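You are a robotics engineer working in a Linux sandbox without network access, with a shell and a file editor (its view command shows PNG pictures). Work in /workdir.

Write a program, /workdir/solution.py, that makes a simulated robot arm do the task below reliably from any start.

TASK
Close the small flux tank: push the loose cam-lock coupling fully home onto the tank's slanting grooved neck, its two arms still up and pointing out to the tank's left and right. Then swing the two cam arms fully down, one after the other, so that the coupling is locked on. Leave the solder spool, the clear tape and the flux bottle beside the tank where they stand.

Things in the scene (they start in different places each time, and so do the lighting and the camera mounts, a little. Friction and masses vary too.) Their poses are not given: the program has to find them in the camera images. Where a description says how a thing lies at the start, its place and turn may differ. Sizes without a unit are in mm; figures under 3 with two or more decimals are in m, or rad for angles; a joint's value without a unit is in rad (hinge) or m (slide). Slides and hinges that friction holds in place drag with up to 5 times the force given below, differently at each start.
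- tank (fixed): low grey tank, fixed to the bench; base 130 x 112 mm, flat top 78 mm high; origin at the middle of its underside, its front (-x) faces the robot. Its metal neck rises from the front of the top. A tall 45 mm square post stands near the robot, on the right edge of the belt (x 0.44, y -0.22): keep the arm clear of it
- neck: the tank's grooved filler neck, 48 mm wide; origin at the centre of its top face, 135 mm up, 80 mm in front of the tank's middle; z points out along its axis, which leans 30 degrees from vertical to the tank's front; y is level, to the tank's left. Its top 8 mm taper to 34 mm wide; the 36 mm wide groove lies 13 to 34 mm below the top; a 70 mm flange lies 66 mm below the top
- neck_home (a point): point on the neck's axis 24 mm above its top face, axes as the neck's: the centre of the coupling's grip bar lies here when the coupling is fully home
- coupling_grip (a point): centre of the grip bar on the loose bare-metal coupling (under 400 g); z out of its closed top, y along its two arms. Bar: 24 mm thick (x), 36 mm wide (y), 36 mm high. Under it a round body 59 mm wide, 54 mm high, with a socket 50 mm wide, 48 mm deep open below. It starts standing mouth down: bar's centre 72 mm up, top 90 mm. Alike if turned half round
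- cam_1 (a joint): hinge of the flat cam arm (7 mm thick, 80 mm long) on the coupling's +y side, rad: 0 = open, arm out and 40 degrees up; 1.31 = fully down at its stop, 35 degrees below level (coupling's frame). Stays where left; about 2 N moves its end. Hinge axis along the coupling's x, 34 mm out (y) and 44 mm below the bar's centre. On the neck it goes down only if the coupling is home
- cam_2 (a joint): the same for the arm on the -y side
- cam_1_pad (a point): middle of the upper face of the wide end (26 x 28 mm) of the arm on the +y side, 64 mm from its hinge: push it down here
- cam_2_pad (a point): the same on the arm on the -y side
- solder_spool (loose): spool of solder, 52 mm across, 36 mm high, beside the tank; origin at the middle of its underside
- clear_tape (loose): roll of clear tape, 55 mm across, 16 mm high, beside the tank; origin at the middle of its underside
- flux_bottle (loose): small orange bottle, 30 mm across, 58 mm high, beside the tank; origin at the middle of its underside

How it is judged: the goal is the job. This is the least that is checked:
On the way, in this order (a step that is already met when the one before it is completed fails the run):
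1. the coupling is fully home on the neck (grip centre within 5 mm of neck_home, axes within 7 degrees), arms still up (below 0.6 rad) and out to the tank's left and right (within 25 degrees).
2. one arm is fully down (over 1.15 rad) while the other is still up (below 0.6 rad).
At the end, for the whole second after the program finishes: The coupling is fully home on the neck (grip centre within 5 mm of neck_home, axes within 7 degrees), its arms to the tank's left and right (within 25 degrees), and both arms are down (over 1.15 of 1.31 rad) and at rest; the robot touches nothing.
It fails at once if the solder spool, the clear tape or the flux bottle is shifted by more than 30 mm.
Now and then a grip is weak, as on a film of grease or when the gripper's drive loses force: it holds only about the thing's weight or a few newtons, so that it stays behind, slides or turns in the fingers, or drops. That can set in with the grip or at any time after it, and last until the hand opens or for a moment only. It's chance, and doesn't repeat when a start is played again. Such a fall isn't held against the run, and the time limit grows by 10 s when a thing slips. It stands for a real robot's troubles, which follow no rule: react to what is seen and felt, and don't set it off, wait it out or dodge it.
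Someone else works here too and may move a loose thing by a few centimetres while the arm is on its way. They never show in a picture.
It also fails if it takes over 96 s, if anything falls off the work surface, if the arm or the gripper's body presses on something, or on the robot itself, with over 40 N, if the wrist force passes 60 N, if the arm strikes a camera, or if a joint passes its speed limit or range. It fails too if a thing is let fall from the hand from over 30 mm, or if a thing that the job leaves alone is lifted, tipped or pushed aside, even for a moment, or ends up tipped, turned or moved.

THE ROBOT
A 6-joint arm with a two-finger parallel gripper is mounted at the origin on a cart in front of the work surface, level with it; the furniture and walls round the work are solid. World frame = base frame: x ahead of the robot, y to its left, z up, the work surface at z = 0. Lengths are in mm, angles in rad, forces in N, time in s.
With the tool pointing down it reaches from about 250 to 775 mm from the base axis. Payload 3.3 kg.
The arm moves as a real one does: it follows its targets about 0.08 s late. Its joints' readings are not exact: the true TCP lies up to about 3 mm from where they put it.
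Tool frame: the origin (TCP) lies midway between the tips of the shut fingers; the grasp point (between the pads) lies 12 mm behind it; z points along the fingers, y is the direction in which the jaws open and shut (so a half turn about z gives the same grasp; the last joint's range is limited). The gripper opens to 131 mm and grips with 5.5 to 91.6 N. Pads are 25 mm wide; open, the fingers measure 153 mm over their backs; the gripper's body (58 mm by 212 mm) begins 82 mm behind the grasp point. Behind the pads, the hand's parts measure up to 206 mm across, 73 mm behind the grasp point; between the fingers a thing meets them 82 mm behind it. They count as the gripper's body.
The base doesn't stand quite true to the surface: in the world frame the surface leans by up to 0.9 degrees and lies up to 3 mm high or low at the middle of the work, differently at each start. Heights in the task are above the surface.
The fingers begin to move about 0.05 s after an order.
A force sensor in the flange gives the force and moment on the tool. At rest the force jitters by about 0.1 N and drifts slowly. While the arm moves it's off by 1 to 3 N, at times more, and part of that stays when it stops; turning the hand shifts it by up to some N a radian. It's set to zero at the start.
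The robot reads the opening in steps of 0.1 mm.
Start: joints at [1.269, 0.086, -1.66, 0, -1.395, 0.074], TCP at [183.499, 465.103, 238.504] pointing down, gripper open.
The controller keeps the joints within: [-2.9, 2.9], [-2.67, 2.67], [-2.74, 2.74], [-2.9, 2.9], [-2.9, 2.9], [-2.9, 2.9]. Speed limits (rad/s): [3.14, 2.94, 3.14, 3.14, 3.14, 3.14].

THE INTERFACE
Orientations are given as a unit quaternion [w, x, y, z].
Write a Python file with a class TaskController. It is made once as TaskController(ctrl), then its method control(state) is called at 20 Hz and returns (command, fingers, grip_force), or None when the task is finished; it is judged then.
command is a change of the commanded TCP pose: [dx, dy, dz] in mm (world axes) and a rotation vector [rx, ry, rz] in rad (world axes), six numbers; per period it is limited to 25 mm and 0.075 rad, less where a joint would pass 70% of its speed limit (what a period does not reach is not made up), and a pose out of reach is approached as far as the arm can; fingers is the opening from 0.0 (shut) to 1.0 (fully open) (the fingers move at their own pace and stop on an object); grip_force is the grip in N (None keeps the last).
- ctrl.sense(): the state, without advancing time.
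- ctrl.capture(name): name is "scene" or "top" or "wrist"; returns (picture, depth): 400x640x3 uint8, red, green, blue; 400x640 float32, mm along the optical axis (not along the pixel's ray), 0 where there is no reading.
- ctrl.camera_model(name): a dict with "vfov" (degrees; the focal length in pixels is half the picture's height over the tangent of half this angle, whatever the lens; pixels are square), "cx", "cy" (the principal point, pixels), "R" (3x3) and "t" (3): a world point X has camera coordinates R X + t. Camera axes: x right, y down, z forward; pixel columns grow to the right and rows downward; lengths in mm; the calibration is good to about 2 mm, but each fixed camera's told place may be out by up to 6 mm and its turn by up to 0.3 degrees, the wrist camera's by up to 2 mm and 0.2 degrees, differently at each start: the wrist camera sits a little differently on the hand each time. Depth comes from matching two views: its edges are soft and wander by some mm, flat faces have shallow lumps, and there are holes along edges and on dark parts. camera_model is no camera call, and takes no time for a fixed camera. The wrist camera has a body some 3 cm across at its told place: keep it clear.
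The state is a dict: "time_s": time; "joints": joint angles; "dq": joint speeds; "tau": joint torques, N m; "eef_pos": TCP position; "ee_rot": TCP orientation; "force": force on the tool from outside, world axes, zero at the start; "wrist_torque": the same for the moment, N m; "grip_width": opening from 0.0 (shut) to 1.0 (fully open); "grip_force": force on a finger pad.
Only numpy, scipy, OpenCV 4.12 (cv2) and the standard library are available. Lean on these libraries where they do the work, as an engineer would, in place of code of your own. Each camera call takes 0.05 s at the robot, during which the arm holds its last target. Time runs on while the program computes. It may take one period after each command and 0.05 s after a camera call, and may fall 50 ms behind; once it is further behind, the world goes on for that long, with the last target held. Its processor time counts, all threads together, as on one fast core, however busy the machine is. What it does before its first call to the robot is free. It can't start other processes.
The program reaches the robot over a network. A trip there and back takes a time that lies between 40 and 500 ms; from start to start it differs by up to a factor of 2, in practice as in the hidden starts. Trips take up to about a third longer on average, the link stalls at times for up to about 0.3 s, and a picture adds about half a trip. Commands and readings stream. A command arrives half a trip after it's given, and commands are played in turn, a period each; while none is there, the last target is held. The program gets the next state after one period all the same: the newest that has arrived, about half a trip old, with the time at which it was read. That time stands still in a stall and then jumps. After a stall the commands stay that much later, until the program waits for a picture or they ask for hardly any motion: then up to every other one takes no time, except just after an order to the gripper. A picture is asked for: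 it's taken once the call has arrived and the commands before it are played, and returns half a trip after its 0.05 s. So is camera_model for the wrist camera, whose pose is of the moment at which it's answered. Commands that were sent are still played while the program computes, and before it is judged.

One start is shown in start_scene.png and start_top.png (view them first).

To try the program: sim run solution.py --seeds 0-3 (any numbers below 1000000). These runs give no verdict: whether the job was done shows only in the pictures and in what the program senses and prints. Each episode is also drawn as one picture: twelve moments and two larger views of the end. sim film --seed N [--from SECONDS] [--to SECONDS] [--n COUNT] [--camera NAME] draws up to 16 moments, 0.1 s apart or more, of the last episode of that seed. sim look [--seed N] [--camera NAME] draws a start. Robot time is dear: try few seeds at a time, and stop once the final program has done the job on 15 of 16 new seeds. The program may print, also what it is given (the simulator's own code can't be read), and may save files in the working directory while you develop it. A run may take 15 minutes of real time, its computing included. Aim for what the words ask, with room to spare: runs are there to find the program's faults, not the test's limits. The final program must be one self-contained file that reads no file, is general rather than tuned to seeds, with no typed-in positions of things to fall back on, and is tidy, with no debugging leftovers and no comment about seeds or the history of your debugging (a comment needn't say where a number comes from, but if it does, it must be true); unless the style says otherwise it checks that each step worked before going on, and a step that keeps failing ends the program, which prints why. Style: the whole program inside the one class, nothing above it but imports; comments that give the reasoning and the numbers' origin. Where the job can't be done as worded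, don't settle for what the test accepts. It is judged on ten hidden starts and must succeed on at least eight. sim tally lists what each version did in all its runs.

View /workdir/start_scene.png

View /workdir/start_top.png

```bash
cd /workdir; ls -la; sim --help; sim run --help; sim film --help; sim look --help; nproc; python3 -c "import numpy, scipy, cv2; print(numpy.__version__, scipy.__version__)"; python3 -c "import matplotlib"
```

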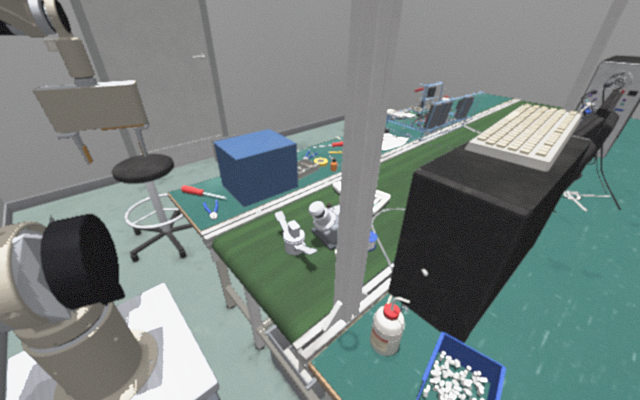

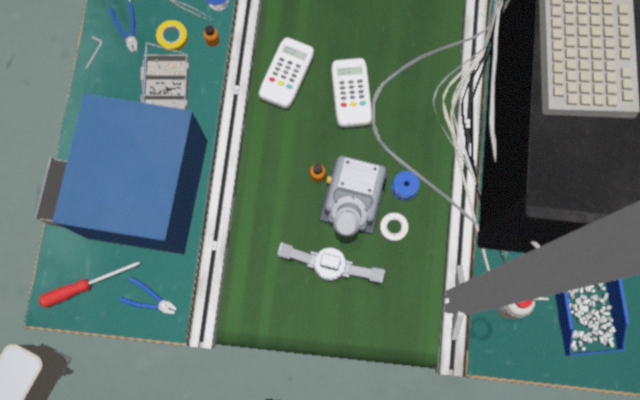

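```text
total 812
drwxr-xr-x  3 agent agent   4096 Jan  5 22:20 .
drwxr-xr-x 23 root  root    4096 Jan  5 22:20 ..
drwxr-xr-x  2 agent agent   4096 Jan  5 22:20 pics
-rw-r--r--  1 agent agent 435353 Jan  1  1970 start_scene.png
-rw-r--r--  1 agent agent 379670 Jan  1  1970 start_top.png
usage: sim [-h] {run,look,film,tally} ...

positional arguments:
  {run,look,film,tally}

options:
  -h, --help            show this help message and exit
usage: sim run [-h] [--seeds SEEDS] [--film] program

positional arguments:
  program

options:
  -h, --help     show this help message and exit
  --seeds SEEDS
  --film
usage: sim film [-h] [--seed SEED] [--from START] [--to STOP] [--n N]
                [--camera CAMERA]

options:
  -h, --help       show this help message and exit
  --seed SEED
  --from START
  --to STOP
  --n N
  --camera CAMERA
usage: sim look [-h] [--seed SEED] [--camera CAMERA]

options:
  -h, --help       show this help message and exit
  --seed SEED
  --camera CAMERA
4
2.3.5 1.16.1
Traceback (most recent call last):
  File "<string>", line 1, in <module>
    import matplotlib
ModuleNotFoundError: No module named 'matplotlib'
```

```bash
cd /workdir; mkdir -p d; cat > probe.py <<'E'
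import numpy as np, pickle, time, os
class TaskController:
    def __init__(s, ctrl):
        s.c=ctrl
    def control(s, st):
        print(st)
        out={'st':st}
        for n in ['top','scene','wrist']:
            out[n]=(s.c.capture(n), s.c.camera_model(n)); print(n, s.c.sense()['time_s'], out[n][1])
        k=len(os.listdir('/workdir/d'))
        pickle.dump(out,open(f'/workdir/d/p{time.time_ns()}.pkl','wb'))
        return None
E
time sim run probe.py --seeds 0-5; ls d pics
```

```text
seed 0: ran (2.48 s)
  peaks (forces smoothed over 0.04 s; joint_speed as a share of its limit): {'wrist_N': 0.03, 'joint_speed': 0.0}
  printed:
    {'time_s': 0.0, 'joints': array([ 1.26898860e+00,  8.64949686e-02, -1.66076749e+00,  1.19018022e-04,
           -1.39519711e+00,  7.39678635e-02]), 'dq': array([ 0.00140766, -0.00070872, -0.00284478, -0.00113871, -0.00188253,
           -0.00010695]), 'tau': array([-3.00762741e-02, -2.26234184e+01,  1.90568874e+01, -9.90897931e-01,
           -2.52081499e-02,  2.82590863e-03]), 'eef_pos': array([183.40026698, 464.90512625, 238.08417798]), 'ee_rot': array([ 2.23802296e-04,  8.26744593e-01,  5.62577272e-01, -3.75805017e-04]), 'force': array([0., 0., 0.]), 'wrist_torque': array([-6.27189659e-05, -8.82475888e-04,  5.33818842e-04]), 'grip_force': 0.0, 'grip_width': 0.9998932764140877}
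    top 0.25 {'vfov': 31.24159129094077, 'cx': 320.3136390252617, 'cy': 199.15414552143866, 'R': array([[ 0.00257491, -0.99997927, -0.00590124],
           [-0.98140702, -0.00139442, -0.1919331 ],
           [ 0.19192089,  0.00628572, -0.98139027]]), 't': array([  72.31052025,  614.70917375, 1313.16606258])}
    scene 0.5667 {'vfov': 70.79946711152479, 'cx': 317.9177219004144, 'cy': 199.14269275660962, 'R': array([[ 0.73265871, -0.67973152, -0.03429695],
           [-0.37823974, -0.36476216, -0.8508133 ],
           [ 0.56581439,  0.63632824, -0.52434765]]), 't': array([-389.72566477,  332.68627542,  540.86496044])}
    wrist 1.1 {'vfov': 67.67368490371663, 'cx': 319.8909673551032, 'cy': 204.45919014156212, 'R': array([[ 9.30328128e-01, -3.66727831e-01,  5.21689993e-04],
           [-3.52805862e-01, -8.94620328e-01,  2.74194260e-01],
           [-1.00087952e-01, -2.55274688e-01, -9.61674184e-01]]), 't': array([-20.40335381, 445.42752035, 565.66445063])}
seed 1: ran (3.12 s)
  peaks (forces smoothed over 0.04 s; joint_speed as a share of its limit): {'wrist_N': 0.04, 'joint_speed': 0.0}
  printed:
    {'time_s': 0.0, 'joints': array([ 1.26900934e+00,  8.65020498e-02, -1.66078943e+00,  1.08132997e-04,
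           -1.39519875e+00,  7.40072964e-02]), 'dq': array([-0.00025445,  0.00067485, -0.00242778, -0.00053895,  0.00327757,
            0.00253177]), 'tau': array([-2.80250966e-01, -2.22635055e+01,  1.91423026e+01, -1.02292794e+00,
            2.81492153e-02,  6.58241393e-03]), 'eef_pos': array([183.39114865, 464.89805737, 238.07099497]), 'ee_rot': array([ 2.37546834e-04,  8.26749309e-01,  5.62570330e-01, -3.84466355e-04]), 'force': array([0., 0., 0.]), 'wrist_torque': array([0.0102284 , 0.00681854, 0.00385417]), 'grip_force': 0.0, 'grip_width': 0.9998932764140877}
    top 0.3333 {'vfov': 31.24159129094077, 'cx': 320.3136390252617, 'cy': 199.15414552143866, 'R': array([[-0.01899834, -0.99980892,  0.00460321],
           [-0.98760603,  0.01804862, -0.1559121 ],
           [ 0.15579923, -0.00750823, -0.98776021]]), 't': array([  67.63977645,  580.79170713, 1328.59946301])}
    scene 0.8583 {'vfov': 70.79946711152479, 'cx': 317.9177219004144, 'cy': 199.14269275660962, 'R': array([[ 0.73407379, -0.67896582, -0.01187768],
           [-0.36998228, -0.38522232, -0.84540929],
           [ 0.56942847,  0.62498734, -0.53398693]]), 't': array([-402.7147847 ,  345.28932668,  518.13177725])}
    wrist 1.6583 {'vfov': 67.67368490371663, 'cx': 319.8909673551032, 'cy': 204.45919014156212, 'R': array([[ 9.30330112e-01, -3.66722803e-01,  5.17971071e-04],
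           [-3.52799989e-01, -8.94622385e-01,  2.74195106e-01],
           [-1.00090209e-01, -2.55274704e-01, -9.61673944e-01]]), 't': array([-20.40144081, 445.42451105, 565.66509989])}
seed 2: ran (3.07 s)
  peaks (forces smoothed over 0.04 s; joint_speed as a share of its limit): {'wrist_N': 0.02, 'joint_speed': 0.0}
  printed:
    {'time_s': 0.0, 'joints': array([ 1.26902212e+00,  8.65107949e-02, -1.66077671e+00,  1.16899127e-04,
           -1.39520793e+00,  7.40196145e-02]), 'dq': array([-0.00075452, -0.00120972,  0.00195369,  0.00144758,  0.00118178,
           -0.00187943]), 'tau': array([ 3.13320645e-02, -2.27225454e+01,  2.29736247e+01, -9.83090039e-01,
           -3.22381065e-02, -5.06495202e-03]), 'eef_pos': array([183.38288638, 464.90306188, 238.07211316]), 'ee_rot': array([ 2.35793755e-04,  8.26749609e-01,  5.62569886e-01, -3.89187375e-04]), 'force': array([0., 0., 0.]), 'wrist_torque': array([-0.00015702,  0.00148596,  0.00112055]), 'grip_force': 0.0, 'grip_width': 0.9998932764140877}
    top 0.3333 {'vfov': 31.24159129094077, 'cx': 320.3136390252617, 'cy': 199.15414552143866, 'R': array([[-0.02893362, -0.99940584, -0.01872984],
           [-0.98135526,  0.03196295, -0.18952631],
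           [ 0.19001236,  0.01289695, -0.98169699]]), 't': array([  79.92463576,  595.89853073, 1337.37247597])}
    scene 0.7917 {'vfov': 70.79946711152479, 'cx': 317.9177219004144, 'cy': 199.14269275660962, 'R': array([[ 0.73821639, -0.6745604 , -0.00219571],
           [-0.35802254, -0.38904505, -0.8488014 ],
           [ 0.57171358,  0.62738522, -0.52870726]]), 't': array([-401.90564608,  317.11296151,  544.28028082])}
    wrist 1.625 {'vfov': 67.67368490371663, 'cx': 319.8909673551032, 'cy': 204.45919014156212, 'R': array([[ 9.30327634e-01, -3.66729083e-01,  5.22518329e-04],
           [-3.52807491e-01, -8.94620315e-01,  2.74192207e-01],
           [-1.00086801e-01, -2.55272936e-01, -9.61674769e-01]]), 't': array([-20.40370452, 445.43258603, 565.66103314])}
seed 3: ran (2.65 s)
  peaks (forces smoothed over 0.04 s; joint_speed as a share of its limit): {'wrist_N': 0.02, 'joint_speed': 0.0}
  printed:
    {'time_s': 0.0, 'joints': array([ 1.26900108e+00,  8.65069163e-02, -1.66079161e+00,  1.09789866e-04,
           -1.39517241e+00,  7.39995748e-02]), 'dq': array([-0.00142988,  0.00145454,  0.00045189,  0.00146177, -0.00036355,
           -0.00163711]), 'tau': array([ 3.19544852e-01, -2.26652334e+01,  2.29861210e+01, -9.28838973e-01,
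           -2.10892645e-02, -1.00210721e-03]), 'eef_pos': array([183.39682776, 464.90436816, 238.06746521]), 'ee_rot': array([ 2.30905059e-04,  8.26749545e-01,  5.62569991e-01, -3.77425226e-04]), 'force': array([0., 0., 0.]), 'wrist_torque': array([-0.00805225,  0.0012612 ,  0.00613843]), 'grip_force': 0.0, 'grip_width': 0.9998932764140877}
    top 0.2667 {'vfov': 31.24159129094077, 'cx': 320.3136390252617, 'cy': 199.15414552143866, 'R': array([[-0.01221252, -0.99988084, -0.00944197],
           [-0.98176812,  0.01378154, -0.18958226],
           [ 0.18968979,  0.00695455, -0.98181944]]), 't': array([  69.30134116,  592.83070042, 1328.58662801])}
    scene 0.625 {'vfov': 70.79946711152479, 'cx': 317.9177219004144, 'cy': 199.14269275660962, 'R': array([[ 0.76149002, -0.64740261,  0.03166703],
           [-0.31332216, -0.41042557, -0.85637613],
           [ 0.5674171 ,  0.64219989, -0.51538057]]), 't': array([-402.02835341,  313.39314623,  533.30044367])}
    wrist 1.225 {'vfov': 67.67368490371663, 'cx': 319.8909673551032, 'cy': 204.45919014156212, 'R': array([[ 9.30325660e-01, -3.66734083e-01,  5.27604902e-04],
           [-3.52813646e-01, -8.94618030e-01,  2.74191741e-01],
           [-1.00083452e-01, -2.55273759e-01, -9.61674899e-01]]), 't': array([-20.40728284, 445.43023107, 565.66410995])}
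seed 4: ran (2.69 s)
  peaks (forces smoothed over 0.04 s; joint_speed as a share of its limit): {'wrist_N': 0.03, 'joint_speed': 0.0}
  printed:
    {'time_s': 0.0, 'joints': array([ 1.26901085e+00,  8.65014865e-02, -1.66078183e+00,  1.30254695e-04,
           -1.39519612e+00,  7.39985588e-02]), 'dq': array([-0.00030241,  0.0006872 , -0.0004863 , -0.00145994, -0.0016016 ,
            0.00024742]), 'tau': array([-1.98221758e-01, -2.84068423e+01,  2.30861234e+01, -1.00763703e+00,
            1.71541363e-02, -3.83509093e-03]), 'eef_pos': array([183.38439468, 464.90442694, 238.07370667]), 'ee_rot': array([ 2.25664059e-04,  8.26747516e-01,  5.62572968e-01, -3.87019827e-04]), 'force': array([0., 0., 0.]), 'wrist_torque': array([ 0.00142841, -0.00267159,  0.01250175]), 'grip_force': 0.0, 'grip_width': 0.9998932764140877}
    top 0.2583 {'vfov': 31.24159129094077, 'cx': 320.3136390252617, 'cy': 199.15414552143866, 'R': array([[-0.03241454, -0.99945702,  0.00591278],
           [-0.98216567,  0.03075642, -0.18548488],
           [ 0.18520231, -0.01181973, -0.98262933]]), 't': array([  71.38434744,  616.34168459, 1310.29715981])}
    scene 0.65 {'vfov': 70.79946711152479, 'cx': 317.9177219004144, 'cy': 199.14269275660962, 'R': array([[ 0.73213046, -0.68116312, -0.00133865],
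           [-0.38586564, -0.41311653, -0.82488935],
           [ 0.56133118,  0.60444316, -0.56529264]]), 't': array([-401.23198252,  342.13502578,  541.64188264])}
    wrist 1.275 {'vfov': 67.67368490371663, 'cx': 319.8909673551032, 'cy': 204.45919014156212, 'R': array([[ 9.30329487e-01, -3.66724386e-01,  5.19290921e-04],
           [-3.52802173e-01, -8.94622479e-01,  2.74191989e-01],
           [-1.00088319e-01, -2.55272099e-01, -9.61674833e-01]]), 't': array([-20.40269766, 445.42545653, 565.66538828])}
seed 5: ran (2.67 s)
  peaks (forces smoothed over 0.04 s; joint_speed as a share of its limit): {'wrist_N': 0.04, 'joint_speed': 0.0}
  printed:
    {'time_s': 0.0, 'joints': array([ 1.26901056e+00,  8.64956684e-02, -1.66078687e+00,  9.37175122e-05,
           -1.39518500e+00,  7.39796708e-02]), 'dq': array([ 0.00087676,  0.00287657, -0.00131098, -0.00248974,  0.00045   ,
           -0.00015383]), 'tau': array([-4.29064085e-02, -2.27851257e+01,  1.90187189e+01, -9.88912913e-01,
           -4.57672236e-02,  3.25369571e-03]), 'eef_pos': array([183.39716541, 464.9028086 , 238.07607586]), 'ee_rot': array([ 2.36040539e-04,  8.26740488e-01,  5.62583303e-01, -3.71174376e-04]), 'force': array([0., 0., 0.]), 'wrist_torque': array([-0.01203157, -0.00423164, -0.00102646]), 'grip_force': 0.0, 'grip_width': 0.9998932764140877}
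    top 0.25 {'vfov': 31.24159129094077, 'cx': 320.3136390252617, 'cy': 199.15414552143866, 'R': array([[-0.03797377, -0.99914819, -0.01615227],
           [-0.979281  ,  0.04042652, -0.1984299 ],
           [ 0.19891386,  0.00828248, -0.97998198]]), 't': array([  81.40314425,  601.72397402, 1331.52736468])}
    scene 0.65 {'vfov': 70.79946711152479, 'cx': 317.9177219004144, 'cy': 199.14269275660962, 'R': array([[ 0.71972682, -0.69393279, -0.02122701],
           [-0.35823064, -0.34500855, -0.86754821],
           [ 0.59469666,  0.63200188, -0.4968999 ]]), 't': array([-390.11576443,  356.81054224,  498.31380336])}
    wrist 1.25 {'vfov': 67.67368490371663, 'cx': 319.8909673551032, 'cy': 204.45919014156212, 'R': array([[ 9.30328268e-01, -3.66727477e-01,  5.21240313e-04],
           [-3.52805364e-01, -8.94620399e-01,  2.74194669e-01],
           [-1.00088407e-01, -2.55274948e-01, -9.61674067e-01]]), 't': array([-20.40259431, 445.43103037, 565.66151702])}
6 run
d:
p1799187732692228391.pkl
p1799187732922973180.pkl
p1799187733085209974.pkl
p1799187733117079123.pkl
p1799187740425293879.pkl
p1799187740557096440.pkl

pics:

real	0m16.778s
user	0m0.033s
sys	0m0.008s
```

```bash
cd /workdir; cat > u.py <<'E'
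import numpy as np, pickle, glob, cv2
from scipy.spatial.transform import Rotation as Rot
np.set_printoptions(precision=3,suppress=True,linewidth=160)
def cloud(d,m):
    f=200/np.tan(np.radians(m['vfov'])/2)
    v,u=np.mgrid[:400,:640]
    P=np.stack([(u-m['cx'])/f*d,(v-m['cy'])/f*d,d],-1)
    return (P-m['t'])@m['R']
def hc(z,ok,lo=-10,hi=160):
    c=cv2.applyColorMap(np.clip((z-lo)/(hi-lo)*255,0,255).astype(np.uint8),cv2.COLORMAP_TURBO); c[~ok]=0; return c
E
cat > v.py <<'E'
from u import *
rows=[]
for f in sorted(glob.glob('d/p*.pkl')):
    o=pickle.load(open(f,'rb'));(im,d),m=o['top'];P=cloud(d,m)
    rows.append(np.hstack([im[...,::-1],hc(P[...,2],d>0)]))
    st=o['st'];R=Rot.from_quat(st['ee_rot'],scalar_first=True).as_matrix();m=o['wrist'][1]
    print(R.T@(-m['R'].T@m['t']-st['eef_pos']), '\n',R.T@m['R'].T)
print(R)
for n in ['top','scene']:m=o[n][1];print(-m['R'].T@m['t'])
cv2.imwrite('a.png',np.vstack(rows[:3]));cv2.imwrite('b.png',np.vstack(rows[3:]))
E
python3 v.py
```

View /workdir/a.png

View /workdir/b.png

```text
[  83.531   20.019 -183.852] 
 [[ 0.    -0.962 -0.273]
 [ 1.     0.     0.001]
 [-0.001 -0.273  0.962]]
[  83.533   20.028 -183.87 ] 
 [[ 0.    -0.962 -0.273]
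 [ 1.     0.     0.001]
 [-0.001 -0.273  0.962]]
[  83.537   20.035 -183.863] 
 [[ 0.    -0.962 -0.273]
 [ 1.     0.     0.001]
 [-0.001 -0.273  0.962]]
[  83.534   20.022 -183.868] 
 [[ 0.    -0.962 -0.273]
 [ 1.     0.     0.001]
 [-0.001 -0.273  0.962]]
[  83.536   20.026 -183.856] 
 [[ 0.    -0.962 -0.273]
 [ 1.     0.     0.001]
 [-0.001 -0.273  0.962]]
[  83.532   20.029 -183.867] 
 [[ 0.    -0.962 -0.273]
 [ 1.     0.     0.001]
 [-0.001 -0.273  0.962]]
[[ 0.367  0.93  -0.   ]
 [ 0.93  -0.367 -0.001]
 [-0.001 -0.    -1.   ]]
[ 364.993   67.876 1401.436]
[ 121.732 -459.355  587.873]
```

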